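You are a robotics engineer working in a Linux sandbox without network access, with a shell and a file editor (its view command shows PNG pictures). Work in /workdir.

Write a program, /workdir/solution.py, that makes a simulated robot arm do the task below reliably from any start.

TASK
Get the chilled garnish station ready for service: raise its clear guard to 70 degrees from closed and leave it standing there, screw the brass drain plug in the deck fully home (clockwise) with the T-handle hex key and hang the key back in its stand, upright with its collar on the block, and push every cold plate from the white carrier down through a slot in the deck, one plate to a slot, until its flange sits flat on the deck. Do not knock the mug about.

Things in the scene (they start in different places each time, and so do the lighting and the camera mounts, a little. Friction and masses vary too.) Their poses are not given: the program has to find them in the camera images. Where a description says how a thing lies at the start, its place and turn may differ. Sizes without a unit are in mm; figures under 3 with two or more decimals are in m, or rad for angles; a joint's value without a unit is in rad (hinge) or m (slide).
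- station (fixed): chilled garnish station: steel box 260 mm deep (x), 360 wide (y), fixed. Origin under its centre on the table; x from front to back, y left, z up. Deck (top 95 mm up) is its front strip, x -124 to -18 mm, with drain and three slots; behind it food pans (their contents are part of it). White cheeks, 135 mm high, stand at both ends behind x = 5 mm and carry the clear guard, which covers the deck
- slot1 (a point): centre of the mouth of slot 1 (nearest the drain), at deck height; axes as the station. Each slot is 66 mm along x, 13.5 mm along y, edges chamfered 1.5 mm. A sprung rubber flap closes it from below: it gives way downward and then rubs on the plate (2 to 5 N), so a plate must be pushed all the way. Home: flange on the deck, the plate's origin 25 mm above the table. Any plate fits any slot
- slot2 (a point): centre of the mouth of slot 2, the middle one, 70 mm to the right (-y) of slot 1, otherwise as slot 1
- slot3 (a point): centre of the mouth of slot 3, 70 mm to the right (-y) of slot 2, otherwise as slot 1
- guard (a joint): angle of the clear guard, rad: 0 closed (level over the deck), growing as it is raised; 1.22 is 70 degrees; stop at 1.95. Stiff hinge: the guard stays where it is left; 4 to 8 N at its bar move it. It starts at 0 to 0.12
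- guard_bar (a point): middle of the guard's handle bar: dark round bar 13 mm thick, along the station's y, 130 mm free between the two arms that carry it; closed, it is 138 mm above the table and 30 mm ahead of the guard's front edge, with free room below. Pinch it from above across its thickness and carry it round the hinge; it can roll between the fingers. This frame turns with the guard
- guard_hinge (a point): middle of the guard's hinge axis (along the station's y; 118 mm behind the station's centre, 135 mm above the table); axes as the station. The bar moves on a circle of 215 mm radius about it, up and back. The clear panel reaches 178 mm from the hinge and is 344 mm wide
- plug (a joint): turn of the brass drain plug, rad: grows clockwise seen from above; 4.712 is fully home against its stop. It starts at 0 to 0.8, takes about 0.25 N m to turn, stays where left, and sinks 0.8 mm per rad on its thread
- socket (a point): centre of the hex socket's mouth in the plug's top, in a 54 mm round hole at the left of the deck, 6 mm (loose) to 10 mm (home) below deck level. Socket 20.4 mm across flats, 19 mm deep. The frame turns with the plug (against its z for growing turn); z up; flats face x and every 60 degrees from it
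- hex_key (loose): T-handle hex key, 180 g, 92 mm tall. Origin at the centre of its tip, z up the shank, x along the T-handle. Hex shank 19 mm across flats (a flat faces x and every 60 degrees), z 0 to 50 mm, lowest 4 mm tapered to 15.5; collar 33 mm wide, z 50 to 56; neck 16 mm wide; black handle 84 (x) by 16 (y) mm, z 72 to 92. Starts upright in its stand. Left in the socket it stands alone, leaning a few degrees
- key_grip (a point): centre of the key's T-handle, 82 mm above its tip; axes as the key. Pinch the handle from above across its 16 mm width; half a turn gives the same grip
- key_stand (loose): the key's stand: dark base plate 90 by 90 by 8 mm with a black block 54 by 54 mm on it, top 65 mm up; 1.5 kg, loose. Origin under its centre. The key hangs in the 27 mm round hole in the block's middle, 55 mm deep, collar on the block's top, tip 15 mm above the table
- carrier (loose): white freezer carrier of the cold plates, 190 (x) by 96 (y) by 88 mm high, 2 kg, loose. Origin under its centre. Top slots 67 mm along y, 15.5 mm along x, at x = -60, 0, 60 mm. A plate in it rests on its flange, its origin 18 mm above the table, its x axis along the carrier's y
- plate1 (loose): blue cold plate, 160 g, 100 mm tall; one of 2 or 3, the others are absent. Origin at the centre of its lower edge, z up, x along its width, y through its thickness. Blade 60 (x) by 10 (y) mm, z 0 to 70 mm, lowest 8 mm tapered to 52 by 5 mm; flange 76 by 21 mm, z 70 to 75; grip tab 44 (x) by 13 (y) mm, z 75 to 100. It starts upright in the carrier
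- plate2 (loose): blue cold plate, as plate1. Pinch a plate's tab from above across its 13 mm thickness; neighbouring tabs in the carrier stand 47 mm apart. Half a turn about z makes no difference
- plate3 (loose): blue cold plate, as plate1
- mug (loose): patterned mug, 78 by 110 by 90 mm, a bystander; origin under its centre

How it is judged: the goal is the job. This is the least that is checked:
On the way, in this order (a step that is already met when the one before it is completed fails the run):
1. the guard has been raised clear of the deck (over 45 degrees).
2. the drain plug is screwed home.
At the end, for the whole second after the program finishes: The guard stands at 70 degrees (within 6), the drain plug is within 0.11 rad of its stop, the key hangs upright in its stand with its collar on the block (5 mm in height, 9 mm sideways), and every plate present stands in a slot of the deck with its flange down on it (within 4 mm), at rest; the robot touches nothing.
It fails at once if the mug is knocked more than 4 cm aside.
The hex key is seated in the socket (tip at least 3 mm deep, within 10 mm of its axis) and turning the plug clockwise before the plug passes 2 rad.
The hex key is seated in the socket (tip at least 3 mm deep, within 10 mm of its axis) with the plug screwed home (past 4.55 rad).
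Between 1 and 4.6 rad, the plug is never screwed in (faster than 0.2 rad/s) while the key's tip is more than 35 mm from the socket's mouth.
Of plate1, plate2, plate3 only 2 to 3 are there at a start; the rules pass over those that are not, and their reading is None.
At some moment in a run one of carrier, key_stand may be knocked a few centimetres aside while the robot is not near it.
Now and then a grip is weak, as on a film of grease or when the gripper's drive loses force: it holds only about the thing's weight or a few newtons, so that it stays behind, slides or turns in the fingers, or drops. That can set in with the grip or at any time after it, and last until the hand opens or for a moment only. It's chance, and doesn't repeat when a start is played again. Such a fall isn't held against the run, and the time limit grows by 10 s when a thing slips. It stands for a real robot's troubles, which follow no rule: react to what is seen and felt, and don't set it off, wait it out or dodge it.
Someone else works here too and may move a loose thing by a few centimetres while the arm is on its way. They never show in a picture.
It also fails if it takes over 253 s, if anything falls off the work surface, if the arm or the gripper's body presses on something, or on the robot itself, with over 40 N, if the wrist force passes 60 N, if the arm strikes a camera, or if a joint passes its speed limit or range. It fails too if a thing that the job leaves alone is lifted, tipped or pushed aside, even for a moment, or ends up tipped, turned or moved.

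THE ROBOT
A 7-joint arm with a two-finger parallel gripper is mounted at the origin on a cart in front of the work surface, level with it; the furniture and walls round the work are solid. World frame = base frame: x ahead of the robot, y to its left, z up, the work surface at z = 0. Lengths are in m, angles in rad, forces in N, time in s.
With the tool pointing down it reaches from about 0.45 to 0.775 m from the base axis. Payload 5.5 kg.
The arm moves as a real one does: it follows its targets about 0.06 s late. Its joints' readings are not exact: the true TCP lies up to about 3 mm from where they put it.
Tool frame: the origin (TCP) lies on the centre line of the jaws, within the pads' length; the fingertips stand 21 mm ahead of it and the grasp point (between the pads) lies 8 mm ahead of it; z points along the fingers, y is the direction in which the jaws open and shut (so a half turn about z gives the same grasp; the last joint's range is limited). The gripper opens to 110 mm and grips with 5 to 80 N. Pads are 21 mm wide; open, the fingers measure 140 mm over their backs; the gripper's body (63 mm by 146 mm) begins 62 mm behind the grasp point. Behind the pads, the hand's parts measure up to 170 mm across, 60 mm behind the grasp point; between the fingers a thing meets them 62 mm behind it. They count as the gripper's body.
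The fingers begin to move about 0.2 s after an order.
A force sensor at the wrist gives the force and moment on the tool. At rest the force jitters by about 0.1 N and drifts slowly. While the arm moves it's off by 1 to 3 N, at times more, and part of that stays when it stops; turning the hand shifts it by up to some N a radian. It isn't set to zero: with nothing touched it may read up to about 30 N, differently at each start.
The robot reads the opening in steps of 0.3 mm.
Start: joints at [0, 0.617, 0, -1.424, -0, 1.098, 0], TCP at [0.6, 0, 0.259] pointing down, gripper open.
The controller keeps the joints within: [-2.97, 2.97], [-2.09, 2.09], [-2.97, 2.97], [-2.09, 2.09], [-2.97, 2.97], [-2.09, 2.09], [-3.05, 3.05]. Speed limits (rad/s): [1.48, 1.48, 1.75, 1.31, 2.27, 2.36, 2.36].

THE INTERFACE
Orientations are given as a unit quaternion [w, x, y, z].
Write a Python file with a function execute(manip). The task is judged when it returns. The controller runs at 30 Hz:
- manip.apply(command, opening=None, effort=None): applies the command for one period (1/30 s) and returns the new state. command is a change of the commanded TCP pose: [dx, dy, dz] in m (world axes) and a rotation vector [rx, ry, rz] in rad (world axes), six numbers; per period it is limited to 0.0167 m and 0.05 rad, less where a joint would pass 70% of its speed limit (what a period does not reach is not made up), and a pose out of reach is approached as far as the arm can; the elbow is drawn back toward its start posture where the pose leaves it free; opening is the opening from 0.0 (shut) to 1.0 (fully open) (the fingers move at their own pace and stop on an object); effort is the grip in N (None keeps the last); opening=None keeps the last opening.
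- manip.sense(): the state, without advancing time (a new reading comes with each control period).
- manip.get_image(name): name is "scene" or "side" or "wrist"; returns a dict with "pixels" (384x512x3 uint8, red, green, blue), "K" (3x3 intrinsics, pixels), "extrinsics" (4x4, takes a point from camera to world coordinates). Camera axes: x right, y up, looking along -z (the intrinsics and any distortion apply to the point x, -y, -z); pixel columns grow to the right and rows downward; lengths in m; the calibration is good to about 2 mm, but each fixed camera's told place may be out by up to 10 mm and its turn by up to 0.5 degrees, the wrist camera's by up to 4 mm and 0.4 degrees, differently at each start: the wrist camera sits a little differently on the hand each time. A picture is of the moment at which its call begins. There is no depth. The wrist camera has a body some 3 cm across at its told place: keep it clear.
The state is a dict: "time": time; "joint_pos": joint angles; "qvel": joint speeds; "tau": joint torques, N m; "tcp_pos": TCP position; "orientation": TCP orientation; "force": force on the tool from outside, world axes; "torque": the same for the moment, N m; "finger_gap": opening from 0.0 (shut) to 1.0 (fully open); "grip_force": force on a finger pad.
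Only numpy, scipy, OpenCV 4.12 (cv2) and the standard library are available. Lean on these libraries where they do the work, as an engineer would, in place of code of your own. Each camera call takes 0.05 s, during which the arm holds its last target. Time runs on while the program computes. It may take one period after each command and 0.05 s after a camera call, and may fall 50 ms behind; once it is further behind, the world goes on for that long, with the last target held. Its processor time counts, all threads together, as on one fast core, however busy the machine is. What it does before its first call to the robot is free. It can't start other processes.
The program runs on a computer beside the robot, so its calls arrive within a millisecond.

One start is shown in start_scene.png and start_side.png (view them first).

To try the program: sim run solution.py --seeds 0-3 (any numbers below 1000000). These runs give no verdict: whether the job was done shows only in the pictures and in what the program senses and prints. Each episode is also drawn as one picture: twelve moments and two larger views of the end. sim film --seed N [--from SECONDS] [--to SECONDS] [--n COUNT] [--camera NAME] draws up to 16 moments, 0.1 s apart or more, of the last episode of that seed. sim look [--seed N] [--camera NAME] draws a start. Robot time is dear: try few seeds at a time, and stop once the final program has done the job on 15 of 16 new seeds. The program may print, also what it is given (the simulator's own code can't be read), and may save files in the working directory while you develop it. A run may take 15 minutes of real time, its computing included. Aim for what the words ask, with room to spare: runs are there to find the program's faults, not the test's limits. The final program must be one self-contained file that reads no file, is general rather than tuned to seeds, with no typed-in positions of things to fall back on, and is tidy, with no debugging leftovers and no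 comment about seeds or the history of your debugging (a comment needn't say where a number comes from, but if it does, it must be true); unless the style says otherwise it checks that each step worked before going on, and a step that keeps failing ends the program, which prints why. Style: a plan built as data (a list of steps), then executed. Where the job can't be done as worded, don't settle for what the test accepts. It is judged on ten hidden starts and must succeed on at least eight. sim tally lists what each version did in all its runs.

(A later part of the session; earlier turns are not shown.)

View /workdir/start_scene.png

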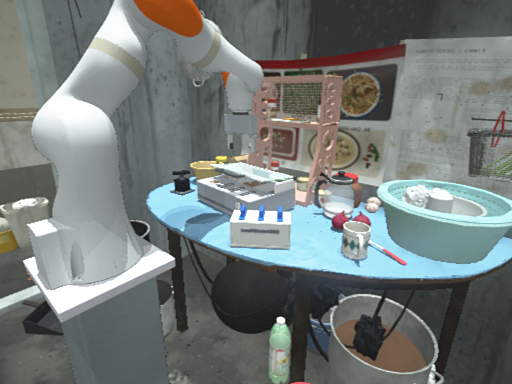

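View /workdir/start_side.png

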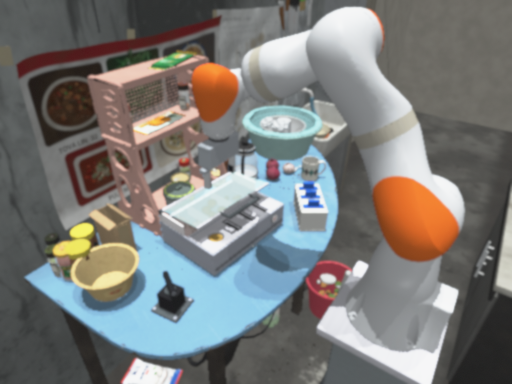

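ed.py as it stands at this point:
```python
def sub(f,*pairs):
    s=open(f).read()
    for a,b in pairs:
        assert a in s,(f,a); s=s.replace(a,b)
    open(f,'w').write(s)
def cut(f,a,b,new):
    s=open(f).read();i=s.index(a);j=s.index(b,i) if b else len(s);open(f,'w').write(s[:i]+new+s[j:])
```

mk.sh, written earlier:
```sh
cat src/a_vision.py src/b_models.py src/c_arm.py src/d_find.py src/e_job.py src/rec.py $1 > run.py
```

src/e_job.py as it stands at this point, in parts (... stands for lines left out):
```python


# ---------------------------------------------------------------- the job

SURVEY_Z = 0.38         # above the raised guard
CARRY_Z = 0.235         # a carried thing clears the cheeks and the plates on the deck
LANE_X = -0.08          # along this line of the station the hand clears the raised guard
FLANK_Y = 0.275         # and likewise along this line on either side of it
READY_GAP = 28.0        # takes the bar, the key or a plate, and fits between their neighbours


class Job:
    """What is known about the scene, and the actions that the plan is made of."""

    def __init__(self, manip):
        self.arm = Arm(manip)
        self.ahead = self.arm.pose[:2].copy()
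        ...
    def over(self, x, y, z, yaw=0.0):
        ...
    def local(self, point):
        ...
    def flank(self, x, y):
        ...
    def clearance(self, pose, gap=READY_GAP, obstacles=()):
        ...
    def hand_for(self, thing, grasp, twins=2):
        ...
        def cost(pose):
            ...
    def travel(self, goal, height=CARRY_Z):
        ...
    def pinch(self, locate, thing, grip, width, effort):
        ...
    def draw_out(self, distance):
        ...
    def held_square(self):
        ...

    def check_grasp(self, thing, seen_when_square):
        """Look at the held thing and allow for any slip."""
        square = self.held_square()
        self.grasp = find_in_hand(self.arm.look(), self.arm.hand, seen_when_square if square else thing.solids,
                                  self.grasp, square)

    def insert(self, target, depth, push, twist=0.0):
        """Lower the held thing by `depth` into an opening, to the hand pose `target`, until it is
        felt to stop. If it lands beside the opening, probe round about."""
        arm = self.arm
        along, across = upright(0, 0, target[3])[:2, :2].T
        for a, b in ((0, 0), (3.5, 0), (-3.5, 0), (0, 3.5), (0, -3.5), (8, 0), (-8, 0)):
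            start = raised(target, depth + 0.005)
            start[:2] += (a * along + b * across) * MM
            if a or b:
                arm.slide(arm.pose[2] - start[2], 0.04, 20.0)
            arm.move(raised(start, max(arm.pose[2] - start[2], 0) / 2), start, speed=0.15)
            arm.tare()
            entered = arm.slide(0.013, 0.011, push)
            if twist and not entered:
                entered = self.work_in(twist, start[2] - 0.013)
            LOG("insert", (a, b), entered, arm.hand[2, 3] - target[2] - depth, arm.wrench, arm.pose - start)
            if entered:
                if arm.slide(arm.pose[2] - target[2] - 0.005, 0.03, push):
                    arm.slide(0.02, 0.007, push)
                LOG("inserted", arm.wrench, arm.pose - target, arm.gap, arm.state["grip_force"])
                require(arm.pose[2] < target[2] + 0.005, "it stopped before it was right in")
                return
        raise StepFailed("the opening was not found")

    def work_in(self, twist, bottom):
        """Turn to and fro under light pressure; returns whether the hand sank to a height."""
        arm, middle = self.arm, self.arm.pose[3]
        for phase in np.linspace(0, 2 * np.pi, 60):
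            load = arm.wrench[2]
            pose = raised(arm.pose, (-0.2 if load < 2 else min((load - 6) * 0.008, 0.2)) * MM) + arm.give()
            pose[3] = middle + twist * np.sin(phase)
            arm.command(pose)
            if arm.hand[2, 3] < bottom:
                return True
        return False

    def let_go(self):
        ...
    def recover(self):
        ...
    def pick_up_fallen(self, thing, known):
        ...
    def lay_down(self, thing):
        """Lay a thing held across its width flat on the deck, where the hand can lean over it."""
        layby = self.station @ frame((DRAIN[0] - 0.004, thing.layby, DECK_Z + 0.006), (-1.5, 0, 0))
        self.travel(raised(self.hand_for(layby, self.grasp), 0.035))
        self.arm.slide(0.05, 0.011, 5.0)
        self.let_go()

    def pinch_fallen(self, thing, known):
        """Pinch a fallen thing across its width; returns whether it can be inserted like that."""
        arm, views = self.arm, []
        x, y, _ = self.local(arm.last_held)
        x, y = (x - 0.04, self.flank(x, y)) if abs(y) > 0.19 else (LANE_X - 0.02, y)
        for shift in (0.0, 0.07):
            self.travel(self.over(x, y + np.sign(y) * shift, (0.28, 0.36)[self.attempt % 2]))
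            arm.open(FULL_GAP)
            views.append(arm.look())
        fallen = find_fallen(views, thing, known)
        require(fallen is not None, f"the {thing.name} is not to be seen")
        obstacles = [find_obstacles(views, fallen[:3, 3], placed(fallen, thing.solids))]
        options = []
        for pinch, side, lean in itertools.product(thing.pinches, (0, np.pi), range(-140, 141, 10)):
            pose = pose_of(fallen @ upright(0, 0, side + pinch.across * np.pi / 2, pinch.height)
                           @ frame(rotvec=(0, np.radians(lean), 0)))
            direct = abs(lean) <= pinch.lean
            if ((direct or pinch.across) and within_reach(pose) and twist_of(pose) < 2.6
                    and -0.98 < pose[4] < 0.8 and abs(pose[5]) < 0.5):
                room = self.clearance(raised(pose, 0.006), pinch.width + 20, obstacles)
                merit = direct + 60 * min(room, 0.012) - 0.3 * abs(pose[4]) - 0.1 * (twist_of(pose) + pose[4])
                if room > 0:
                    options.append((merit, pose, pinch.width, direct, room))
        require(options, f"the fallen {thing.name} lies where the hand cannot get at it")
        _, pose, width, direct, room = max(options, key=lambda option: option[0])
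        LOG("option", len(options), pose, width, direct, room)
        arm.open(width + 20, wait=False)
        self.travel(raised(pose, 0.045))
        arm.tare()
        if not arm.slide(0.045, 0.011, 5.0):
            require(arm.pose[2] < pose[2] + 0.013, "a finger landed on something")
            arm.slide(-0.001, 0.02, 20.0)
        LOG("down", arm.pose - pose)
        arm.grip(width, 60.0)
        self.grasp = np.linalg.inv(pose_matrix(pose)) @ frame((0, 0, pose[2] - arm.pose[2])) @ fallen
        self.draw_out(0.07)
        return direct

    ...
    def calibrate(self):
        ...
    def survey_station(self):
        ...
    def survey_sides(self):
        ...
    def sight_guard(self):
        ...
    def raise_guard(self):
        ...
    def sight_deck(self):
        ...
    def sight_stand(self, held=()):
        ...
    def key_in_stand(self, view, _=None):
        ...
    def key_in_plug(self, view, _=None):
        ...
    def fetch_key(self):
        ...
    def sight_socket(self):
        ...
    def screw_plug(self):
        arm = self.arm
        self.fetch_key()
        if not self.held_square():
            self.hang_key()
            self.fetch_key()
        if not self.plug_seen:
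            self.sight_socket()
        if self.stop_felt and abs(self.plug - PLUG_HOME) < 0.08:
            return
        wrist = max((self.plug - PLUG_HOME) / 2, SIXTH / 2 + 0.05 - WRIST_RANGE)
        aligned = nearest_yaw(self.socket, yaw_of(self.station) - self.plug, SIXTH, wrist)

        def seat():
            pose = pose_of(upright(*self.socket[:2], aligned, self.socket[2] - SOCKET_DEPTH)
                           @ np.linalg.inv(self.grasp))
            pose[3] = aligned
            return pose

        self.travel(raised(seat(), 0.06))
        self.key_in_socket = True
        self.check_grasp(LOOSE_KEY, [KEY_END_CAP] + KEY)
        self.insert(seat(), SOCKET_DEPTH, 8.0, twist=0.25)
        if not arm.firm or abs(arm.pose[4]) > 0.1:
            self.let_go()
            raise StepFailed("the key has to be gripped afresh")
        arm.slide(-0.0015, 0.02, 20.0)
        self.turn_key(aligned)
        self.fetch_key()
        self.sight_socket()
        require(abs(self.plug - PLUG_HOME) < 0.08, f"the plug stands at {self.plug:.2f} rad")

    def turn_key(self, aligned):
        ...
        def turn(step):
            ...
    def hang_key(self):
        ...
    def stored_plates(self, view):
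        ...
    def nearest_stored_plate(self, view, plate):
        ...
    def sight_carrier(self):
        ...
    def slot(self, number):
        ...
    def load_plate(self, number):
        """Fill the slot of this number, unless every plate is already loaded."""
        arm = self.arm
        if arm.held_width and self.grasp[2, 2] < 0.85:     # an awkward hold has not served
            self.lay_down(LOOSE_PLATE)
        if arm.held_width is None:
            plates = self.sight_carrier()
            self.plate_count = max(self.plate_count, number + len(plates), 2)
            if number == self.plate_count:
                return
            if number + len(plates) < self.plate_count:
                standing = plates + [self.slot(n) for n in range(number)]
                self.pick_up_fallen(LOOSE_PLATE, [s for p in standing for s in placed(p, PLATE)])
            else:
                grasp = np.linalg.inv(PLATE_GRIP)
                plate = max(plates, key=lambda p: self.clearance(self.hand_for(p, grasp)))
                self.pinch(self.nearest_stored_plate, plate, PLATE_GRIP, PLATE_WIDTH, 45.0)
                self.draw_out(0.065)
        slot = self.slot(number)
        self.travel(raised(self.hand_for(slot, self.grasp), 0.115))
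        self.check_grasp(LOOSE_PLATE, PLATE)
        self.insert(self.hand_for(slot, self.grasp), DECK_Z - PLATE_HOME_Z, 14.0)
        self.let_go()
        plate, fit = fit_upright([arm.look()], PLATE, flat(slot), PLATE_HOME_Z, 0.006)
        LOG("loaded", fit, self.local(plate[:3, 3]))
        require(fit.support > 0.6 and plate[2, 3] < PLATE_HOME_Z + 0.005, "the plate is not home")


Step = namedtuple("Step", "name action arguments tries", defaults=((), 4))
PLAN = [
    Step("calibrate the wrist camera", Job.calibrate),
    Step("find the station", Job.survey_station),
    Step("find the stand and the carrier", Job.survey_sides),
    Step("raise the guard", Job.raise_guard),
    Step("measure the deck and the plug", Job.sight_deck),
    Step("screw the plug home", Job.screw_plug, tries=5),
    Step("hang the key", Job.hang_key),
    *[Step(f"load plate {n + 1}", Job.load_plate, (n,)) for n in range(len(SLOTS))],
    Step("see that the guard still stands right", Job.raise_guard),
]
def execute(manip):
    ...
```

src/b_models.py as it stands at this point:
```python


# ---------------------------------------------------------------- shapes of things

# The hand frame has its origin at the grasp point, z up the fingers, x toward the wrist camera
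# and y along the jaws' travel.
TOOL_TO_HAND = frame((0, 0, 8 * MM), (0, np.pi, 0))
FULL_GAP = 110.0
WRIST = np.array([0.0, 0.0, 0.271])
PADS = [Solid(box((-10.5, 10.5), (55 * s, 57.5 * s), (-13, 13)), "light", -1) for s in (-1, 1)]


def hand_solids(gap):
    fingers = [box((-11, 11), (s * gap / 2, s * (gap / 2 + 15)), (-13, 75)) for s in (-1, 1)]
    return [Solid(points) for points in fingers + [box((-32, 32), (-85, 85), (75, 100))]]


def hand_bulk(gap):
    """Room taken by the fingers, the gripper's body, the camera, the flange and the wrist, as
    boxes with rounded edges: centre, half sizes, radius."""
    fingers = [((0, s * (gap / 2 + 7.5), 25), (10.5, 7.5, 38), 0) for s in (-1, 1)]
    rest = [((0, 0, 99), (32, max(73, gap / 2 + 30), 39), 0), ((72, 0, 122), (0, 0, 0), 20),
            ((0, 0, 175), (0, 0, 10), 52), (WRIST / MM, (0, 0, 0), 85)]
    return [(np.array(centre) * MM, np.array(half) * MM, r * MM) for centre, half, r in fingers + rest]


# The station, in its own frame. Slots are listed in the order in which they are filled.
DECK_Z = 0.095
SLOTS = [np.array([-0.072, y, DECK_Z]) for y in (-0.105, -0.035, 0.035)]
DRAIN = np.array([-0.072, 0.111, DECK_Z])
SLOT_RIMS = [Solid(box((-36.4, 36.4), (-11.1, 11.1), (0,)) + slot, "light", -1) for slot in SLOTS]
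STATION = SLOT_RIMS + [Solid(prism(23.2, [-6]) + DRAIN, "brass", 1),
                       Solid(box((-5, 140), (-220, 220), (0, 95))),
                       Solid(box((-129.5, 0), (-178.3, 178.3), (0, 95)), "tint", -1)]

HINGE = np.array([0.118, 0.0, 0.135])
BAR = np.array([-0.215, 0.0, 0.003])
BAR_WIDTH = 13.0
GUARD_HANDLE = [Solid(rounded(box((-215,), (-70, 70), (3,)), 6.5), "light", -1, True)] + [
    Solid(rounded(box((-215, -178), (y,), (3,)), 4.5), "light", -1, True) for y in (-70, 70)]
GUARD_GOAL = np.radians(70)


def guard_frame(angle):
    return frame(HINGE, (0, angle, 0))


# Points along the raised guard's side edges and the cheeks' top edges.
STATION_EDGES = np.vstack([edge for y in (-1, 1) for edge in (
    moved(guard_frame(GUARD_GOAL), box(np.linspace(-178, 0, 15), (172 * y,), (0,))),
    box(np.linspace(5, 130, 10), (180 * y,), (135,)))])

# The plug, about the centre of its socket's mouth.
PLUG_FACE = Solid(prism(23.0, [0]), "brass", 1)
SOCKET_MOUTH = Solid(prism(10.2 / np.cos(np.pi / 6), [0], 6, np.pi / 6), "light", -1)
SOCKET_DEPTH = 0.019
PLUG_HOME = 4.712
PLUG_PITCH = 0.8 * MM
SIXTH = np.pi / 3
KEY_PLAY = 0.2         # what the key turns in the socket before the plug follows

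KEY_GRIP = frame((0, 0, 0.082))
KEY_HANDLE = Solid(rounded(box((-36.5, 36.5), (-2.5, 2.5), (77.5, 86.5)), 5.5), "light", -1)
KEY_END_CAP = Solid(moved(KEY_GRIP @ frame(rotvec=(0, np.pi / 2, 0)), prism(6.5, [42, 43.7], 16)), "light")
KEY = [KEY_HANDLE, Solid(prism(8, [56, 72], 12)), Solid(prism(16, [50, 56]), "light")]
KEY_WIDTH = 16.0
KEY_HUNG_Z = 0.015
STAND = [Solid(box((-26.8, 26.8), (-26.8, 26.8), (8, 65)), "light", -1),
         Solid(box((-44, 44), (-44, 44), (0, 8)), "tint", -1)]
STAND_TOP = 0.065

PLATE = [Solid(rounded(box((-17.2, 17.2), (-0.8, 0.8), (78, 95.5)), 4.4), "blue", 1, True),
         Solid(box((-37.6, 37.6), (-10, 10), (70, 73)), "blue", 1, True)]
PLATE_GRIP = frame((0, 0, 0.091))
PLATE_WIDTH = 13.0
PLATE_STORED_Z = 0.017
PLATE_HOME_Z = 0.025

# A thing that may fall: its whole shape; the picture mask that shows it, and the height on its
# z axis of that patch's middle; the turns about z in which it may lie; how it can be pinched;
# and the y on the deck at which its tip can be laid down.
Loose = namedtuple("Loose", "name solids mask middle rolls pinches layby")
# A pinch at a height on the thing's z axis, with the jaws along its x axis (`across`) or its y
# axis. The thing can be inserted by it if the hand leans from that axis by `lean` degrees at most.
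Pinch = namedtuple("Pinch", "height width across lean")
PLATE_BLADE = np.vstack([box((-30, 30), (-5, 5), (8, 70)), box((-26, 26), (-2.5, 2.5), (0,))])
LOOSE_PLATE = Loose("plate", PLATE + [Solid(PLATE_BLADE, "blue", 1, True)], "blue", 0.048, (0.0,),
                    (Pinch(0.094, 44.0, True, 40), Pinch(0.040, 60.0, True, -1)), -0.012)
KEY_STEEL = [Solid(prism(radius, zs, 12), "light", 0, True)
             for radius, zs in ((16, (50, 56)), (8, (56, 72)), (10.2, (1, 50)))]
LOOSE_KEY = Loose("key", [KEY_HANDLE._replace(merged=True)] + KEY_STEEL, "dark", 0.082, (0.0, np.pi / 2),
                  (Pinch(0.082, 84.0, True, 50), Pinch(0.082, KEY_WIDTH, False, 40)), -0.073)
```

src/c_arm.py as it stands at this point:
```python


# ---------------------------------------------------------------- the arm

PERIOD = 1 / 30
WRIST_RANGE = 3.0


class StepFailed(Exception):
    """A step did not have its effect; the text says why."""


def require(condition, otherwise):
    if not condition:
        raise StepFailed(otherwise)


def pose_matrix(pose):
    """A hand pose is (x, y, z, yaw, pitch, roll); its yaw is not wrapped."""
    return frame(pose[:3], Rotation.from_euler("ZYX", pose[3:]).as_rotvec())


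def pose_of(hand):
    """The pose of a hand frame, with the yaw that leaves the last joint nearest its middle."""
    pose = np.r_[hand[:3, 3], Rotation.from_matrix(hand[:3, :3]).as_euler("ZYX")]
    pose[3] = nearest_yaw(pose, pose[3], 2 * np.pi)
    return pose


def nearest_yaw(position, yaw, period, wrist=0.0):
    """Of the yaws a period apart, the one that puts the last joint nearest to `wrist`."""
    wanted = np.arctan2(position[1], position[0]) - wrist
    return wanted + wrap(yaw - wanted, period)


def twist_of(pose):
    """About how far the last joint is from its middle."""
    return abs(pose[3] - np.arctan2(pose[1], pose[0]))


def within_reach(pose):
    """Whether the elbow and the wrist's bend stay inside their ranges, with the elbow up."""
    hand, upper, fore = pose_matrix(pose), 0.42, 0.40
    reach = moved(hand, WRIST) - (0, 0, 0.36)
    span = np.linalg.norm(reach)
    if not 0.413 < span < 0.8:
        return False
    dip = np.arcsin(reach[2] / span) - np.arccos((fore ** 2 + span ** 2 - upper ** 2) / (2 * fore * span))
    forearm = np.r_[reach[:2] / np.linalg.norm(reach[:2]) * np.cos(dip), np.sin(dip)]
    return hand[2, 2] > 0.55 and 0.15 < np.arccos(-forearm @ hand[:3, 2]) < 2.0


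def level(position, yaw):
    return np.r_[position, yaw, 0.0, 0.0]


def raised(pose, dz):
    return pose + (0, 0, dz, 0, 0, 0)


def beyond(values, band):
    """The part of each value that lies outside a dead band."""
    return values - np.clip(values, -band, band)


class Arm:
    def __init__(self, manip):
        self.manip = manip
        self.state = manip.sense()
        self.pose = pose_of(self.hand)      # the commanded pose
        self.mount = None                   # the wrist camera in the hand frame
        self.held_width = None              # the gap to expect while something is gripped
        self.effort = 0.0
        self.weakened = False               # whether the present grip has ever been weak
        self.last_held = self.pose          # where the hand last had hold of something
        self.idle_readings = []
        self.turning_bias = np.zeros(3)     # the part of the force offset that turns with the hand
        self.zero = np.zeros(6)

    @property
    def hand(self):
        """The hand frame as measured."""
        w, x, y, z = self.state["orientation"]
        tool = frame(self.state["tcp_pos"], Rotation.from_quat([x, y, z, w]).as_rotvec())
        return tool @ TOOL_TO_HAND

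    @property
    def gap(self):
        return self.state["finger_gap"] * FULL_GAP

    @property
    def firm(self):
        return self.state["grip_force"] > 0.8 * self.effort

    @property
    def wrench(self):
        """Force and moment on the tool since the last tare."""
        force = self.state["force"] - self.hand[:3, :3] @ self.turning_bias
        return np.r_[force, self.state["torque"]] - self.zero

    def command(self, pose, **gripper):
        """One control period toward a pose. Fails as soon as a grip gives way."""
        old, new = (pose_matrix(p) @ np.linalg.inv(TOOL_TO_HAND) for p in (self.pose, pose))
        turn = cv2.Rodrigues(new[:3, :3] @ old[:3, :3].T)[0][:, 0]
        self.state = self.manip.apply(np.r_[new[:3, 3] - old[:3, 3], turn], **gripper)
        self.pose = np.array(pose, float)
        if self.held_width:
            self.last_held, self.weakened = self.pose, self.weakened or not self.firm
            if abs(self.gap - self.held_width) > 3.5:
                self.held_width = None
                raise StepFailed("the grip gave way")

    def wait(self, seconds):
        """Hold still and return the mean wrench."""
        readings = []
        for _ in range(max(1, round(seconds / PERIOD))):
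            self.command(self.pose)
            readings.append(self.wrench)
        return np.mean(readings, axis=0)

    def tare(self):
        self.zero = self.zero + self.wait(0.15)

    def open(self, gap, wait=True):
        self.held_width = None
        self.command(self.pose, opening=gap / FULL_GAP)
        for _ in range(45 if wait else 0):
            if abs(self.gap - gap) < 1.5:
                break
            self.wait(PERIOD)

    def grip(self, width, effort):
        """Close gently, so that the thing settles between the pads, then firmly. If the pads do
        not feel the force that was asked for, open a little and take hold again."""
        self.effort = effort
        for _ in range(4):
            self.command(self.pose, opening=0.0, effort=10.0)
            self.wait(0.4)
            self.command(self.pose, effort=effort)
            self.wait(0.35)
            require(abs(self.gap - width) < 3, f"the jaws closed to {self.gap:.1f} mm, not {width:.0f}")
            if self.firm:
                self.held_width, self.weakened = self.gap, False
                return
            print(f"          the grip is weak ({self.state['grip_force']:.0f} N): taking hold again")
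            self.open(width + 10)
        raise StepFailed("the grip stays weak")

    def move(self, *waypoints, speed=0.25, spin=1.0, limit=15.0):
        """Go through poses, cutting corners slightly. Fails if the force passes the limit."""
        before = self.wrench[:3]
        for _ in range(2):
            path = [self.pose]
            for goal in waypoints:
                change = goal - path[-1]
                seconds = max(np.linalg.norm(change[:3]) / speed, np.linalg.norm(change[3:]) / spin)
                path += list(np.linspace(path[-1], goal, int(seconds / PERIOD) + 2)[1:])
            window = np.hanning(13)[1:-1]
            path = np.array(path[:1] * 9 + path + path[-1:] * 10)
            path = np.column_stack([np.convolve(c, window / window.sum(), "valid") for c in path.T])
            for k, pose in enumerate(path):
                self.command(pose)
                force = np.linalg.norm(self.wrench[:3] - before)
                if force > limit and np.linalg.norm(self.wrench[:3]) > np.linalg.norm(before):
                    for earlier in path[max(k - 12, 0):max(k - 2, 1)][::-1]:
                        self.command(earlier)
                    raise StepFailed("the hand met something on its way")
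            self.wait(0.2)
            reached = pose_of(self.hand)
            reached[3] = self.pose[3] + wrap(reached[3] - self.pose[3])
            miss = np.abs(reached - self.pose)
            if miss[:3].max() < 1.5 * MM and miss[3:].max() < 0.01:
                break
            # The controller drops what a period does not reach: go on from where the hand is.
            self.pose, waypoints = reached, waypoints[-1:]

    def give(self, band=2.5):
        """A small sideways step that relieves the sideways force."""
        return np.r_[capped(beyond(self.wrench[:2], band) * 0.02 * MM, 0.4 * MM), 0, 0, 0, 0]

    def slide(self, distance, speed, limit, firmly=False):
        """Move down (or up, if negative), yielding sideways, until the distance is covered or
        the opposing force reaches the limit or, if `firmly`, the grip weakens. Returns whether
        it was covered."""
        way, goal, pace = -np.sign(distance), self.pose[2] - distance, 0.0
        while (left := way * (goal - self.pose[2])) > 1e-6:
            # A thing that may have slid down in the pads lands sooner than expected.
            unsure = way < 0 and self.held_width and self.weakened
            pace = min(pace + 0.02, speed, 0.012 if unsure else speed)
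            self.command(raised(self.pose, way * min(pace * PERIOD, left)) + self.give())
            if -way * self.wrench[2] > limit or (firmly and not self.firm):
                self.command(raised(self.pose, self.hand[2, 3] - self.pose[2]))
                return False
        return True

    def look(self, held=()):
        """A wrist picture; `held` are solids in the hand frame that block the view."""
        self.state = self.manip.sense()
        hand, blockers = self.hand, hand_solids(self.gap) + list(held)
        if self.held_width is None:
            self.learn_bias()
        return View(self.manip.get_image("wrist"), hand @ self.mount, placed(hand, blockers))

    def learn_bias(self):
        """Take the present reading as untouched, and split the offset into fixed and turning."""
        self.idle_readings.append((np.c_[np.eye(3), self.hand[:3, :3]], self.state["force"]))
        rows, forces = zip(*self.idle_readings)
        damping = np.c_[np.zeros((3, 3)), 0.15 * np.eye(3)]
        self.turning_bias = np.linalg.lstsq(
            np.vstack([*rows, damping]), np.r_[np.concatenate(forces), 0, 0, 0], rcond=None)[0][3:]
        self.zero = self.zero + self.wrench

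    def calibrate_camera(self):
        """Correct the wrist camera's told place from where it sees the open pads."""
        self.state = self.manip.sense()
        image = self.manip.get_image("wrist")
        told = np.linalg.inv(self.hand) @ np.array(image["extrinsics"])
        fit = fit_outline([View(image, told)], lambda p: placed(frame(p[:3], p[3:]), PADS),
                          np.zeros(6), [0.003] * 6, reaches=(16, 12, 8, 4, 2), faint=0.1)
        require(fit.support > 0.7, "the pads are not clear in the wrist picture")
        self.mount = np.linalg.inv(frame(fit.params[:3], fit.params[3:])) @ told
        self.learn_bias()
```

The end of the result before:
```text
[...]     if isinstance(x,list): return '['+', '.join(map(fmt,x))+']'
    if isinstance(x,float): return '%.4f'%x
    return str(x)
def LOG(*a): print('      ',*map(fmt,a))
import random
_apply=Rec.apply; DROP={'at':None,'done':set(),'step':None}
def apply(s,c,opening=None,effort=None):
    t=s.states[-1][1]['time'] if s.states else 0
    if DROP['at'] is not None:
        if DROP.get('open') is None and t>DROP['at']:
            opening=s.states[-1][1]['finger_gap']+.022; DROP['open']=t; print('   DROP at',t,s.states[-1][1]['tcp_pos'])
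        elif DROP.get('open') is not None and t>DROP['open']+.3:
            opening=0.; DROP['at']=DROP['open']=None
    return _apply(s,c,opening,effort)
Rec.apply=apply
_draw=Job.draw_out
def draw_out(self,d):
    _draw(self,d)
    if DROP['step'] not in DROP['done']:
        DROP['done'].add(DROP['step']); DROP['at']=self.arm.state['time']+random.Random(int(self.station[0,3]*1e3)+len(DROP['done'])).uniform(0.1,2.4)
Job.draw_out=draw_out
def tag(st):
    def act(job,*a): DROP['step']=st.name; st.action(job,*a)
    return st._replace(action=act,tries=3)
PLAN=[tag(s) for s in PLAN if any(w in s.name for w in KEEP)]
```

```bash
cd /workdir; cat > e1.py <<'EOF'
from ed import *
E='src/e_job.py'
cut(E,'    def insert(self','    def work_in','''    def insert(self, target, depth, push, twist=0.0):
        """Lower the held thing by `depth` into an opening, to the hand pose `target`, until it is
        felt to stop; if it lands beside the opening, probe round about. Returns how far short
        of the target it stopped."""
        arm = self.arm
        along, across = upright(0, 0, target[3])[:2, :2].T
        inside = target[2] + depth - 0.008
        for a, b in PROBES:
            # A thing that may have slid down in the pads lands sooner than expected.
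            start = raised(target, depth + (0.022 if arm.weakened else 0.005))
            start[:2] += (a * along + b * across) * MM
            if a or b:
                arm.slide(arm.pose[2] - start[2], 0.04, 20.0)
            arm.move(raised(start, max(arm.pose[2] - start[2], 0) / 2), start, speed=0.15)
            arm.tare()
            entered = arm.slide(start[2] - inside, 0.011, push) or self.work_in(twist, inside)
            LOG("insert", (a, b), entered, arm.hand[2, 3] - target[2] - depth, arm.wrench, arm.pose - start)
            if entered:
                if arm.slide(arm.pose[2] - target[2] - 0.005, 0.03, push):
                    arm.slide(0.02, 0.007, push)
                LOG("inserted", arm.wrench, arm.pose - target, arm.gap, arm.state["grip_force"])
                return arm.pose[2] - target[2]
        raise StepFailed("the opening was not found")

''')
sub(E,('CARRY_Z = 0.235 ','CARRY_Z = 0.245 '),
('between their neighbours\n','between their neighbours\nPROBES = ((0, 0), (3.5, 0), (-3.5, 0), (0, 3.5), (0, -3.5), (8, 0), (-8, 0))    # mm\n'),
('''        self.insert(seat(), SOCKET_DEPTH, 8.0, twist=0.25)
        if not arm.firm or abs(arm.pose[4]) > 0.1:''','''        short = self.insert(seat(), SOCKET_DEPTH, 8.0, twist=0.25)
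        if short > 0.005 or not arm.firm or abs(arm.pose[4]) > 0.1:'''),
('PLATE_HOME_Z + 0.005, "the','PLATE_HOME_Z + 0.004, "the'),
('frame((DRAIN[0] - 0.004, thing.layby, DECK_Z + 0.006)','frame((*thing.layby, DECK_Z + 0.006)'),
('''            direct = abs(lean) <= pinch.lean
''','''            pose[5] *= abs(pose[5]) > 0.15      # both fingertips stay above what it lies on
            direct = abs(lean) <= pinch.lean
'''),
('direct, room))','direct))'),('_, pose, width, direct, room = max','_, pose, width, direct = max'),('width, direct, room)','width, direct)'),
)
sub('src/b_models.py',('-0.012)\n','(-0.084, -0.012))\n'),('-0.073)\n','(-0.070, -0.073))\n'),('and the y on the deck at which','and the place on the deck at which'))
sub('src/c_arm.py',('''            self.wait(0.4)
            self.command(self.pose, effort=effort)
''','''            self.wait(0.4)
            for _ in range(20):
                if self.gap < width + 3:
                    break
                self.wait(PERIOD)
            require(self.gap < width + 6, "something else is between the jaws")
            self.command(self.pose, effort=effort)
'''))
EOF
python3 e1.py; sh mk.sh; cp run.py run_b.py; sim run run_b.py --seeds 1,3,6,9 2>&1 | grep -v "^       [a-z]" | cut -c1-200
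```

```text
seed 1: ran (123.73 s, 1.5 s of it while the program computed)
  peaks (forces smoothed over 0.04 s; joint_speed as a share of its limit): {'wrist_N': 19.09, 'joint_speed': 0.7}; upsets: ['key_stand knocked at 37.2 s']
  printed:
    data/r_17029_50538
       0.0 s  done: calibrate the wrist camera
           station Fit([ 0.5128 -0.1044  0.1342  0.    ] 0.78 [0.86 0.93 0.93 0.66 0.   0.67])
       1.3 s  done: find the station
           plate Fit([0.6296 0.1996 1.2213 0.0153] 1.00 [0. 1.])
           plate Fit([0.5737 0.2201 1.2212 0.0162] 1.00 [0. 1.])
           stand Fit([ 0.5308 -0.45    0.5496  0.    ] 0.94 [0.9  0.98])
       6.2 s  done: find the stand and the carrier
           guard Fit([ 0.1083  0.0009 -0.    ] 0.73 [0.87 0.43 0.48])
           guard Fit([ 1.2167  0.0004 -0.0007] 0.89 [0.92 0.45 0.92])
      20.3 s  done: raise the guard
           deck Fit([ 0.5134 -0.1041  0.1343 -0.    ] 0.95 [0.91 1.   1.   0.69 0.   1.  ])
           socket 0.4974 Fit([ 0.4272 -0.0039  0.497 ] 1.00 [1. 1.]) 0.6499 1.0189
      25.3 s  done: measure the deck and the plug
           stand Fit([ 0.5314 -0.4499  0.5476 -0.    ] 0.87 [0.81 0.91])
           stand Fit([ 0.5314 -0.4499  0.547  -0.    ] 0.87 [0.81 0.91])
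           key Fit([ 0.5314 -0.4502  0.015   0.1057  0.     -0.    ] 0.93 [0.84 0.   1.   0.96 0.98])
           pinch [-0.0285 -0.3454  0.097 ] 0.0959
           stand Fit([ 0.5321 -0.4505  0.5473 -0.    ] 0.93 [0.89 0.97])
           key Fit([ 0.5318 -0.4506  0.0148  0.1036  0.     -0.    ] 0.89 [0.75 0.   0.96 0.99 0.97])
           in hand Fit([ 0.0002 -0.0001  0.002 ] 0.94 [0.92 0.94 0.   1.  ])
           insert (0, 0) True -0.0077 [-0.3714  0.1098 -0.2013  0.0049 -0.0004  0.0025] [ 0.     0.    -0.013  0.     0.     0.   ]
           inserted [-2.4235  0.0702 20.2495 -0.0014  0.6661  0.0004] [ 0.      0.     -0.0009  0.      0.      0.    ] 15.8310 50.0004
           stop 4.7877 [ 1.6018  0.666  -2.2615  0.0742 -0.3365  0.0421] 15.8310 [ 0.413   0.5073 -0.5108 -2.0344  0.3814  0.6919  2.4048]
           socket 4.7380 Fit([ 0.427  -0.0039  4.7378] 0.89 [1.   0.84]) 0.4384 0.7067
      51.2 s  done: screw the plug home
           stand Fit([ 0.4949 -0.395   0.5476 -0.    ] 1.00 [1. 1.])
           hang [-0.0573 -0.2858  0.097 ] 0.0770
           stand Fit([ 0.4952 -0.3949  0.5498 -0.    ] 0.94 [0.89 0.98])
           in hand Fit([0.0001 0.0001 0.0158] 0.82 [1.   0.72 0.   0.75])
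           insert (0, 0) True -0.0077 [ 0.0912 -0.1667  0.0456  0.0025 -0.0042  0.0009] [ 0.    -0.    -0.013  0.     0.     0.   ]
           inserted [-1.6276  1.2954 13.4983  0.3289  0.4043 -0.0016] [ 0.     -0.     -0.0004  0.      0.      0.    ] 15.8310 50.0002
           stand Fit([ 0.4952 -0.3949  0.5501 -0.    ] 0.88 [0.78 0.99])
           key Fit([ 0.4952 -0.3944  0.014   1.7071 -0.      0.    ] 0.87 [0.72 0.   0.96 0.87 0.99])
      62.1 s  done: hang the key
           plate Fit([0.5747 0.2194 1.2196 0.0161] 1.00 [0. 1.])
           plate Fit([0.6304 0.199  1.2202 0.0169] 1.00 [0. 1.])
           plate Fit([0.6871 0.1791 1.2239 0.0172] 1.00 [1. 1.])
           pinch [0.21   0.2574 0.1082] 0.0808
           plate Fit([0.5762 0.2201 1.2159 0.0191] 0.96 [0.89 1.  ])
           plate Fit([0.6313 0.1997 1.2143 0.0188] 0.94 [0.83 1.  ])
           plate Fit([0.6876 0.1797 1.2188 0.0186] 1.00 [0. 1.])
           in hand Fit([-0.0002  0.001  -0.0226] 0.88 [0.22 1.  ])
           insert (0, 0) True -0.0075 [-0.2535 -0.0406  3.0214 -0.0635  0.0929 -0.0082] [-0.    -0.    -0.013  0.     0.     0.   ]
           inserted [-3.6433 -0.1501 21.9823  0.0517  0.8452 -0.0261] [-0.     -0.      0.0002  0.      0.      0.    ] 12.7759 45.0115
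           loaded Fit([ 0.4563 -0.2193  0.1334  0.0266] 1.00 [0. 1.]) [-0.072  -0.1065  0.0266]
      83.2 s  done: load plate 1
           plate Fit([0.5746 0.2195 1.2187 0.0165] 1.00 [0. 1.])
           plate Fit([0.6305 0.1991 1.2205 0.0173] 1.00 [0. 1.])
           pinch [0.1039 0.3125 0.1075] 0.0808
           plate Fit([0.6309 0.1994 1.2226 0.018 ] 0.77 [0.12 1.  ])
           plate Fit([0.5755 0.2201 1.218  0.0184] 1.00 [0. 1.])
           in hand Fit([-0.0004  0.0008 -0.0488] 0.86 [0.22 0.98])
           insert (0, 0) True -0.0075 [ 0.052   0.1569  4.7164  0.0191  0.0138 -0.0043] [ 0.    -0.    -0.013  0.     0.     0.   ]
           inserted [-3.1993 -2.0986 16.822  -0.414   0.2818  0.0141] [ 0.     -0.      0.0025  0.      0.      0.    ] 12.7759 45.0039
           loaded Fit([ 0.4464 -0.1503  0.134   0.0278] 0.98 [0.   0.98]) [-0.0726 -0.0368  0.0278]
     101.5 s  done: load plate 2
           plate Fit([0.6305 0.199  1.2203 0.0169] 1.00 [0. 1.])
           pinch [0.1566 0.2847 0.1079] 0.0802
           plate Fit([0.6311 0.1996 1.2187 0.0184] 1.00 [0. 1.])
           in hand Fit([-0.0002  0.0012 -0.0351] 0.88 [0.22 1.  ])
           insert (0, 0) True -0.0075 [-0.5495  0.2726  4.1344  0.0636  0.1544  0.0074] [ 0.    -0.    -0.013  0.     0.     0.   ]
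           inserted [-4.1068 -2.3454 19.1985 -0.4561  0.3087  0.0097] [ 0.     -0.      0.0023  0.      0.      0.    ] 12.7759 45.0046
           loaded Fit([ 0.4368 -0.0813  0.1342  0.0262] 1.00 [0. 1.]) [-0.0729  0.0328  0.0262]
     119.2 s  done: load plate 3
           guard Fit([ 1.2129  0.0006 -0.001 ] 0.88 [0.93 0.45 0.73])
     122.3 s  done: see that the guard still stands right
seed 3: ran (125.65 s, 1.42 s of it while the program computed)
  peaks (forces smoothed over 0.04 s; joint_speed as a share of its limit): {'wrist_N': 21.79, 'joint_speed': 0.62}; upsets: ['key_stand knocked at 33.6 s']
  printed:
    data/r_87_37033
       0.0 s  done: calibrate the wrist camera
           station Fit([ 0.5212 -0.0626  0.024   0.    ] 0.89 [0.8  0.91 0.93 0.73 0.   0.95])
       1.3 s  done: find the station
           plate Fit([0.5283 0.3694 2.6905 0.0148] 1.00 [0. 1.])
           plate Fit([0.5019 0.315  2.6923 0.0149] 1.00 [0. 1.])
           plate Fit([0.4746 0.2605 2.6921 0.014 ] 1.00 [0. 1.])
           stand Fit([ 0.5437 -0.3148  1.2718 -0.    ] 0.86 [0.73 0.96])
       6.3 s  done: find the stand and the carrier
           guard Fit([ 0.0734  0.0009 -0.0003] 0.84 [0.92 0.83 0.43])
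           guard Fit([ 1.2094  0.0019 -0.0007] 0.96 [0.99 0.58 0.92])
      20.0 s  done: raise the guard
           deck Fit([ 0.5216 -0.0627  0.0235 -0.    ] 0.96 [0.99 1.   1.   0.73 0.   0.99])
           socket 0.1433 Fit([0.4471 0.0463 0.144 ] 0.99 [0.97 1.  ]) 0.9526 1.3935
      25.1 s  done: measure the deck and the plug
           stand Fit([ 0.5442 -0.3152  1.2733 -0.    ] 0.87 [0.74 0.96])
           stand Fit([ 0.5442 -0.3152  1.2733 -0.    ] 0.87 [0.74 0.96])
           key Fit([ 0.5442 -0.3154  0.0148  0.1951  0.      0.    ] 0.93 [0.84 0.   1.   0.89 1.  ])
           pinch [ 0.0166 -0.2532  0.0968] 0.0217
           stand Fit([ 0.5448 -0.3155  1.274  -0.    ] 0.92 [0.86 0.99])
           key Fit([ 0.5448 -0.316   0.0148  0.1974  0.     -0.    ] 0.91 [0.78 0.   1.   0.97 0.99])
           in hand Fit([ 0.     -0.001  -0.0035] 0.85 [0.56 1.   0.   1.  ])
           insert (0, 0) True -0.0077 [-0.0567 -0.1634 -0.4597  0.0091  0.0082 -0.0022] [ 0.     0.    -0.013  0.     0.     0.   ]
           inserted [-1.824  -0.4044 14.7309 -0.0783  0.4382  0.0014] [ 0.      0.     -0.0005  0.      0.      0.    ] 15.8310 50.0003
           stop 4.7886 [ 2.1064  0.1592 -1.8701  0.1136 -0.5187  0.2923] 15.8310 [ 0.5593  0.5592 -0.5673 -1.9704  0.4391  0.7345  2.5872]
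           socket 4.7305 Fit([0.447  0.0463 4.7308] 0.79 [0.86 0.75]) 0.0554 0.1519
      51.2 s  done: screw the plug home
           stand Fit([ 0.5304 -0.2804  1.473  -0.    ] 0.68 [0.67 0.69])
           hang [ 0.0036 -0.2179  0.097 ] 0.0114
           stand Fit([ 0.5311 -0.2806  1.4727 -0.    ] 0.94 [0.99 0.91])
           in hand Fit([-0.0003 -0.002  -0.001 ] 0.81 [1.   0.63 0.   1.  ])
           insert (0, 0) False -0.0025 [-0.9823  0.1674  6.0562  0.3085  0.1286  0.0399] [-0.     -0.     -0.0077  0.      0.      0.    ]
           insert (3.5, 0) True -0.0076 [-0.4248 -3.0545  1.6393 -0.3842  0.1401 -0.0313] [ 0.     -0.0002 -0.013   0.      0.      0.    ]
           inserted [-4.3179  0.2757 16.5316  0.1936  0.9798 -0.0123] [ 0.0001 -0.0038 -0.0004  0.      0.      0.    ] 15.8310 50.0003
           stand Fit([ 0.5312 -0.2811  1.4731 -0.    ] 0.89 [0.83 0.94])
           key Fit([ 0.5309 -0.284   0.0145  1.594  -0.      0.    ] 0.90 [0.76 0.   1.   1.   0.94])
      66.0 s  done: hang the key
           plate Fit([0.5294 0.3692 2.693  0.0156] 0.98 [0.   0.98])
           plate Fit([0.4759 0.2601 2.6986 0.0152] 1.00 [0. 1.])
           plate Fit([0.5032 0.3147 2.6945 0.0165] 1.00 [0. 1.])
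           pinch [0.0179 0.4316 0.1066] 0.1750
           plate Fit([0.478  0.2604 2.6962 0.0191] 0.97 [0.95 0.99])
           plate Fit([0.5043 0.3142 2.7016 0.0185] 0.93 [0.81 0.97])
           plate Fit([0.5303 0.3683 2.6927 0.0184] 1.00 [0. 1.])
           in hand Fit([0.0008 0.0014 0.0004] 0.89 [0.   0.92])
           insert (0, 0) True -0.0076 [-0.315  -0.6756  3.5499 -0.0821  0.1173 -0.0019] [ 0.     0.    -0.013  0.     0.     0.   ]
           inserted [-5.2154 -0.4251 25.3463  0.0423  1.04   -0.0056] [ 0.     -0.0001  0.0001  0.      0.      0.    ] 12.7759 45.0091
           loaded Fit([ 0.4524 -0.1707  0.0218  0.0266] 0.98 [0.   0.98]) [-0.0717 -0.1063  0.0266]
      86.4 s  done: load plate 1
           plate Fit([0.4757 0.2601 2.6984 0.0153] 1.00 [0. 1.])
           plate Fit([0.5031 0.3147 2.6925 0.0163] 1.00 [0. 1.])
           pinch [-0.0097  0.3777  0.1073] 0.1241
           plate Fit([0.4771 0.2599 2.7004 0.0187] 0.95 [0.81 1.  ])
           plate Fit([0.504  0.3141 2.6931 0.0184] 1.00 [0. 1.])
           in hand Fit([ 0.0006  0.0013 -0.0035] 0.91 [0.   0.94])
           insert (0, 0) True -0.0076 [-0.2984 -0.1876  3.9018 -0.1096  0.1325  0.0009] [ 0.     0.    -0.013  0.     0.     0.   ]
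           inserted [-4.8853 -1.8028 22.7715 -0.2771  0.9569 -0.0041] [ 0.     -0.      0.0002  0.      0.      0.    ] 12.7759 45.0041
           loaded Fit([ 0.4507 -0.1011  0.0215  0.0266] 0.98 [0.   0.98]) [-0.0718 -0.0367  0.0266]
     104.3 s  done: load plate 2
           plate Fit([0.4759 0.2603 2.6932 0.0159] 1.00 [0. 1.])
           pinch [-0.0381  0.324   0.1069] 0.0863
           plate Fit([0.4768 0.2599 2.6931 0.0184] 1.00 [0. 1.])
           in hand Fit([ 0.0004  0.0012 -0.0049] 0.91 [0.33 0.94])
           insert (0, 0) True -0.0076 [-0.567  -0.3934  3.8899 -0.1529  0.134   0.0023] [ 0.     0.    -0.013 -0.     0.     0.   ]
           inserted [-5.2301 -1.8671 24.2838 -0.2745  1.0395 -0.0157] [ 0.     -0.      0.0003 -0.      0.      0.    ] 12.7759 45.0036
           loaded Fit([ 0.4489 -0.0316  0.0243  0.0268] 0.99 [0.   0.99]) [-0.072   0.0328  0.0268]
     121.1 s  done: load plate 3
           guard Fit([ 1.2073  0.0019 -0.0006] 0.96 [1.   0.73 0.75])
     124.2 s  done: see that the guard still stands right
seed 6: ran (132.72 s, 1.48 s of it while the program computed)
  peaks (forces smoothed over 0.04 s; joint_speed as a share of its limit): {'wrist_N': 21.74, 'joint_speed': 0.68}; upsets: ['carrier knocked at 18.4 s']
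  printed:
    data/r_24099_20968
       0.0 s  done: calibrate the wrist camera
           station Fit([ 0.5444 -0.0354  0.1096  0.    ] 0.91 [0.91 0.84 0.84 0.79 0.   0.97])
       1.3 s  done: find the station
           plate Fit([0.56   0.3531 2.4276 0.0151] 1.00 [0. 1.])
           plate Fit([0.522  0.3088 2.4267 0.0153] 1.00 [0. 1.])
           plate Fit([0.4827 0.2617 2.4284 0.0153] 1.00 [0. 1.])
           stand Fit([ 0.603  -0.2844  0.2759 -0.    ] 0.83 [0.65 0.95])
       6.5 s  done: find the stand and the carrier
           guard Fit([ 0.0627  0.001  -0.0002] 0.79 [0.93 0.52 0.48])
           guard Fit([ 1.214   0.0009 -0.0007] 0.87 [0.88 0.67 0.92])
      20.2 s  done: raise the guard
           deck Fit([ 0.545  -0.0355  0.1088 -0.    ] 0.97 [1.   1.   1.   0.79 0.   0.99])
           socket 0.3208 Fit([0.4616 0.0668 0.3212] 1.00 [1. 1.]) 1.1907 1.7135
      25.2 s  done: measure the deck and the plug
           stand Fit([ 0.6035 -0.2848  0.2733 -0.    ] 0.88 [0.79 0.94])
           stand Fit([ 0.6035 -0.2848  0.2733 -0.    ] 0.88 [0.79 0.94])
           key Fit([ 0.6036 -0.2848  0.015   1.2532  0.      0.    ] 0.96 [0.91 0.   0.94 0.98 1.  ])
           pinch [ 0.0311 -0.2543  0.097 ] 0.0234
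           stand Fit([ 0.6043 -0.2852  0.2719 -0.    ] 0.89 [0.84 0.94])
           key Fit([ 0.6047 -0.285   0.0139  1.2534 -0.      0.    ] 0.91 [0.85 0.   0.93 0.97 0.94])
              the grip is weak (16 N): taking hold again
           in hand Fit([ 0.0001 -0.0004  0.003 ] 0.96 [0.92 0.97 0.   1.  ])
           insert (0, 0) True -0.0077 [ 0.1393 -0.403  -0.2524 -0.0023 -0.0069  0.0057] [ 0.     0.    -0.013  0.     0.     0.   ]
           inserted [-1.4505 -0.4103 14.3069 -0.0969  0.4368  0.0018] [ 0.      0.     -0.0015  0.      0.      0.    ] 15.8310 50.0003
           stop 4.7795 [ 2.4087 -0.5269 -2.7054 -0.3537 -0.5769  0.3916] 15.8310 [ 0.5447  0.5756 -0.5056 -1.9204  0.399   0.7453  2.5738]
           socket 4.7162 Fit([0.4614 0.0669 4.7165] 0.93 [1.   0.89]) 0.6247 0.8817
      55.8 s  done: screw the plug home
           stand Fit([ 0.6035 -0.2847  0.2736 -0.    ] 0.97 [1.   0.95])
           hang [ 0.031  -0.2541  0.097 ] 0.0234
           stand Fit([ 0.6043 -0.2847  0.2746 -0.    ] 0.97 [1.   0.95])
           in hand Fit([ 0.0007  0.0006 -0.0108] 0.84 [0.8  0.97 0.   0.38])
           insert (0, 0) True -0.0077 [-0.0559  0.1766 -0.4625 -0.0032  0.0016  0.0001] [ 0.     0.    -0.013  0.     0.     0.   ]
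           inserted [-2.2968  0.9275 11.8081  0.2335  0.5089  0.0007] [ 0.      0.     -0.0011  0.      0.      0.    ] 15.8310 50.0000
           stand Fit([ 0.6043 -0.2847  0.2749 -0.    ] 0.95 [0.91 0.98])
           key Fit([ 0.6041 -0.2841  0.0137  1.6805 -0.      0.    ] 0.95 [0.87 0.   1.   0.99 0.98])
      67.0 s  done: hang the key
           plate Fit([0.5712 0.3998 2.4225 0.016 ] 1.00 [1. 1.])
           plate Fit([0.4935 0.3073 2.4295 0.0157] 1.00 [0. 1.])
           plate Fit([0.5327 0.3538 2.4271 0.0159] 1.00 [0. 1.])
           pinch [0.0733 0.4299 0.1071] 0.1799
           plate Fit([0.4952 0.3065 2.4295 0.0183] 0.90 [0.92 0.89])
           plate Fit([0.534  0.3528 2.4341 0.0185] 0.96 [0.86 1.  ])
           plate Fit([0.5721 0.3986 2.4281 0.0181] 1.00 [0. 1.])
           in hand Fit([0.0005 0.0009 0.001 ] 0.93 [0.57 0.98])
           insert (0, 0) True -0.0076 [-0.2169 -0.352   3.5096 -0.0889  0.1142 -0.002 ] [ 0.     0.    -0.013  0.     0.     0.   ]
           inserted [-4.9605 -1.3194 21.1561 -0.0992  0.9469 -0.0074] [ 0.     -0.     -0.0001  0.      0.      0.    ] 12.7759 45.0014
           loaded Fit([ 0.4851 -0.149   0.109   0.026 ] 1.00 [0. 1.]) [-0.0719 -0.1063  0.026 ]
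      87.7 s  done: load plate 1
           plate Fit([0.4937 0.3068 2.4289 0.0158] 1.00 [0. 1.])
           plate Fit([0.533  0.3532 2.4286 0.0166] 1.00 [0. 1.])
           pinch [0.0302 0.3877 0.1076] 0.1386
           plate Fit([0.495  0.3065 2.4323 0.0187] 0.91 [0.82 0.94])
           plate Fit([0.5337 0.3528 2.4298 0.0181] 1.00 [0. 1.])
           in hand Fit([0.0004 0.0007 0.002 ] 0.93 [0.57 0.98])
           insert (0, 0) True -0.0076 [-0.8384 -0.6009  3.3631 -0.1302  0.1226 -0.0016] [ 0.     0.    -0.013  0.     0.     0.   ]
           inserted [-5.7868 -1.5973 25.3984 -0.1568  1.1597 -0.0116] [ 0.     -0.     -0.0001  0.      0.      0.    ] 12.7759 45.0047
           loaded Fit([ 0.4776 -0.0797  0.1084  0.0262] 0.99 [0.   0.99]) [-0.0719 -0.0366  0.0262]
     106.1 s  done: load plate 2
           plate Fit([0.4938 0.3069 2.4269 0.0159] 1.00 [0. 1.])
           pinch [-0.0138  0.3459  0.1069] 0.1032
           plate Fit([0.4946 0.3065 2.4268 0.0179] 1.00 [0. 1.])
           in hand Fit([ 0.0004  0.0007 -0.0005] 0.92 [0.57 0.96])
           insert (0, 0) True -0.0075 [-0.0455 -0.1175  3.4479 -0.0864 -0.0016  0.0039] [ 0.   -0.   -0.03  0.    0.    0.  ]
           inserted [-1.6118 -1.9528 21.1752 -0.3094  0.3832 -0.0051] [ 0.     -0.0001 -0.0034  0.      0.      0.    ] 12.7759 24.0766
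           loaded Fit([ 0.4699 -0.0104  0.1089  0.0262] 1.00 [0. 1.]) [-0.0719  0.033   0.0262]
     128.2 s  done: load plate 3
           guard Fit([ 1.2136  0.0005 -0.0007] 0.95 [0.99 0.5  0.82])
     131.3 s  done: see that the guard still stands right
seed 9: ran (115.61 s, 1.61 s of it while the program computed)
  peaks (forces smoothed over 0.04 s; joint_speed as a share of its limit): {'wrist_N': 20.69, 'joint_speed': 0.58}; upsets: ['key_stand knocked at 36.5 s']
  printed:
    data/r_6098_27055
       0.0 s  done: calibrate the wrist camera
           station Fit([ 0.5717  0.0323  0.0816 -0.    ] 0.87 [0.91 0.76 0.78 0.86 0.   0.93])
       1.3 s  done: find the station
           stand Fit([ 0.5446  0.2933  1.0883 -0.    ] 0.81 [0.61 0.96])
           plate Fit([ 0.5122 -0.2889  0.2359  0.0156] 1.00 [0. 1.])
           plate Fit([ 0.5248 -0.3475  0.234   0.0163] 1.00 [0. 1.])
       7.0 s  done: find the stand and the carrier
           guard Fit([ 0.0068 -0.0006  0.0003] 0.78 [0.84 0.62 0.71])
           guard Fit([ 1.2164  0.0002 -0.0001] 0.72 [0.71 0.58 0.85])
      20.8 s  done: raise the guard
           deck Fit([ 0.5717  0.0326  0.0818 -0.    ] 0.90 [0.97 0.99 0.97 1.   0.   0.81])
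           socket 0.0518 Fit([0.4903 0.1381 0.0522] 1.00 [1. 1.]) 0.9560 1.4782
      25.8 s  done: measure the deck and the plug
           stand Fit([ 0.5441  0.2936  1.0862 -0.    ] 0.79 [0.62 0.91])
           stand Fit([ 0.5441  0.2936  1.0862 -0.    ] 0.79 [0.62 0.91])
           key Fit([0.5438 0.2937 0.0152 0.7732 0.     0.    ] 0.90 [0.88 0.   1.   0.75 0.99])
           pinch [-0.0065  0.2625  0.0972] 0.0232
           stand Fit([ 0.5443  0.2942  1.0851 -0.    ] 0.86 [0.75 0.95])
           key Fit([0.5438 0.2938 0.014  0.7733 0.     0.    ] 0.89 [0.82 0.   0.97 0.89 0.94])
           in hand Fit([ 0.0002 -0.0002 -0.0017] 0.92 [0.88 0.91 0.   1.  ])
           insert (0, 0) True -0.0077 [-0.2296 -0.0798  0.254   0.0001 -0.      0.0012] [-0.     0.    -0.013  0.     0.     0.   ]
           inserted [-1.3088 -0.6565 12.7385 -0.151   0.3902  0.0015] [-0.      0.     -0.0012  0.      0.      0.    ] 15.8310 49.9999
           stop 4.7872 [ 1.8196 -0.0651 -0.9485  0.2502 -0.8392  0.38  ] 15.8310 [ 0.5752  0.6263 -0.3974 -1.7912  0.3253  0.7886  2.8129]
           socket 4.7087 Fit([0.4908 0.1373 4.709 ] 1.00 [1. 1.]) 0.4970 0.7239
      51.8 s  done: screw the plug home
           stand Fit([ 0.4923  0.3367  1.0853 -0.    ] 0.97 [0.96 0.98])
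           hang [-0.0543  0.3096  0.097 ] 0.0666
           stand Fit([ 0.4925  0.337   1.0854 -0.    ] 0.91 [0.83 0.98])
           in hand Fit([0.0001 0.0016 0.0316] 1.00 [1. 1. 0. 1.])
           insert (0, 0) True -0.0077 [ 0.0862  0.1383 -0.1721 -0.0051 -0.0028 -0.0016] [ 0.    -0.    -0.013  0.     0.     0.   ]
           inserted [-2.3164 -1.3821 13.7024 -0.3499  0.4467 -0.0057] [ 0.     -0.     -0.0012  0.      0.      0.    ] 15.8310 49.9995
           stand Fit([ 0.4925  0.3369  1.0845 -0.    ] 0.90 [0.81 0.98])
           key Fit([ 0.4923  0.3368  0.0139  0.0828 -0.     -0.    ] 0.92 [0.86 0.   1.   0.88 0.98])
      60.8 s  done: hang the key
           plate Fit([ 0.4969 -0.2294  0.2338  0.0158] 1.00 [1. 1.])
           plate Fit([ 0.5125 -0.2883  0.235   0.0156] 1.00 [0. 1.])
           plate Fit([ 0.5253 -0.347   0.2334  0.0157] 1.00 [0. 1.])
           pinch [-0.0773 -0.3745  0.1067] 0.1365
           plate Fit([ 0.4968 -0.2296  0.2383  0.017 ] 0.96 [0.89 1.  ])
           plate Fit([ 0.5252 -0.347   0.2355  0.0179] 1.00 [0. 1.])
           plate Fit([ 0.5125 -0.2883  0.2322  0.0177] 0.97 [0.93 0.98])
           in hand Fit([-0.      0.0017 -0.0081] 1.00 [1. 1.])
           insert (0, 0) True -0.0077 [-0.5123 -0.2991  2.6754 -0.097   0.0899  0.0059] [ 0.    -0.    -0.013  0.     0.     0.   ]
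           inserted [-4.5221 -1.5856 23.235  -0.2831  1.0563 -0.0112] [ 0.     -0.     -0.0003  0.      0.      0.    ] 12.7759 45.0058
           loaded Fit([ 0.5089 -0.0789  0.0814  0.0256] 1.00 [0. 1.]) [-0.0718 -0.106   0.0256]
      79.0 s  done: load plate 1
           plate Fit([ 0.5126 -0.2884  0.2334  0.0163] 1.00 [0. 1.])
           plate Fit([ 0.4969 -0.2299  0.2345  0.0159] 1.00 [0. 1.])
           plate Fit([ 0.5082 -0.0746  0.082   0.0204] 1.00 [1. 1.])
           plate Fit([ 0.5082 -0.0747  0.0819  0.0205] 1.00 [1. 1.])
           pinch [-0.0852 -0.3151  0.1073] 0.0963
           plate Fit([ 0.5125 -0.2886  0.2355  0.0177] 1.00 [0. 1.])
           plate Fit([ 0.4969 -0.2301  0.2309  0.0176] 0.97 [0.89 1.  ])
           in hand Fit([-0.0002  0.0016 -0.0195] 1.00 [1. 1.])
           insert (0, 0) True -0.0076 [-0.5969 -0.4724  2.6932 -0.0998  0.0942 -0.0008] [ 0.     0.    -0.013  0.     0.     0.   ]
           inserted [-4.4316 -2.4429 20.2442 -0.4052  0.9361 -0.0071] [ 0.     -0.     -0.0004  0.      0.      0.    ] 12.7759 45.0036
           loaded Fit([ 0.503  -0.0095  0.0815  0.0256] 1.00 [0. 1.]) [-0.0719 -0.0364  0.0256]
      95.0 s  done: load plate 2
           plate Fit([ 0.5084 -0.0756  0.0833  0.021 ] 1.00 [1. 1.])
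           plate Fit([ 0.4968 -0.2302  0.2366  0.0151] 1.00 [0. 1.])
           pinch [-0.0962 -0.2558  0.1061] 0.0855
           plate Fit([ 0.497  -0.2305  0.236   0.0177] 1.00 [0. 1.])
           in hand Fit([-0.0001  0.0016 -0.0207] 0.92 [1.   0.92])
           insert (0, 0) True -0.0076 [-0.5421 -0.7234  2.9501 -0.1333  0.0973 -0.    ] [ 0.     0.    -0.013  0.     0.     0.   ]
           inserted [-3.9709 -3.3616 21.2003 -0.5773  0.9093 -0.009 ] [ 0.     -0.0001 -0.0004  0.      0.      0.    ] 12.7759 45.0016
           loaded Fit([0.4975 0.0599 0.0823 0.0258] 1.00 [0. 1.]) [-0.0717  0.0333  0.0258]
     111.1 s  done: load plate 3
           guard Fit([ 1.2171  0.0002 -0.0005] 0.95 [0.99 0.55 0.92])
     114.2 s  done: see that the guard still stands right
seed 1 drawn, picture: /workdir/pics/film_39_1.png
seed 3 drawn, picture: /workdir/pics/film_39_3.png
seed 6 drawn, picture: /workdir/pics/film_39_6.png
seed 9 drawn, picture: /workdir/pics/film_39_9.png
4 run
```

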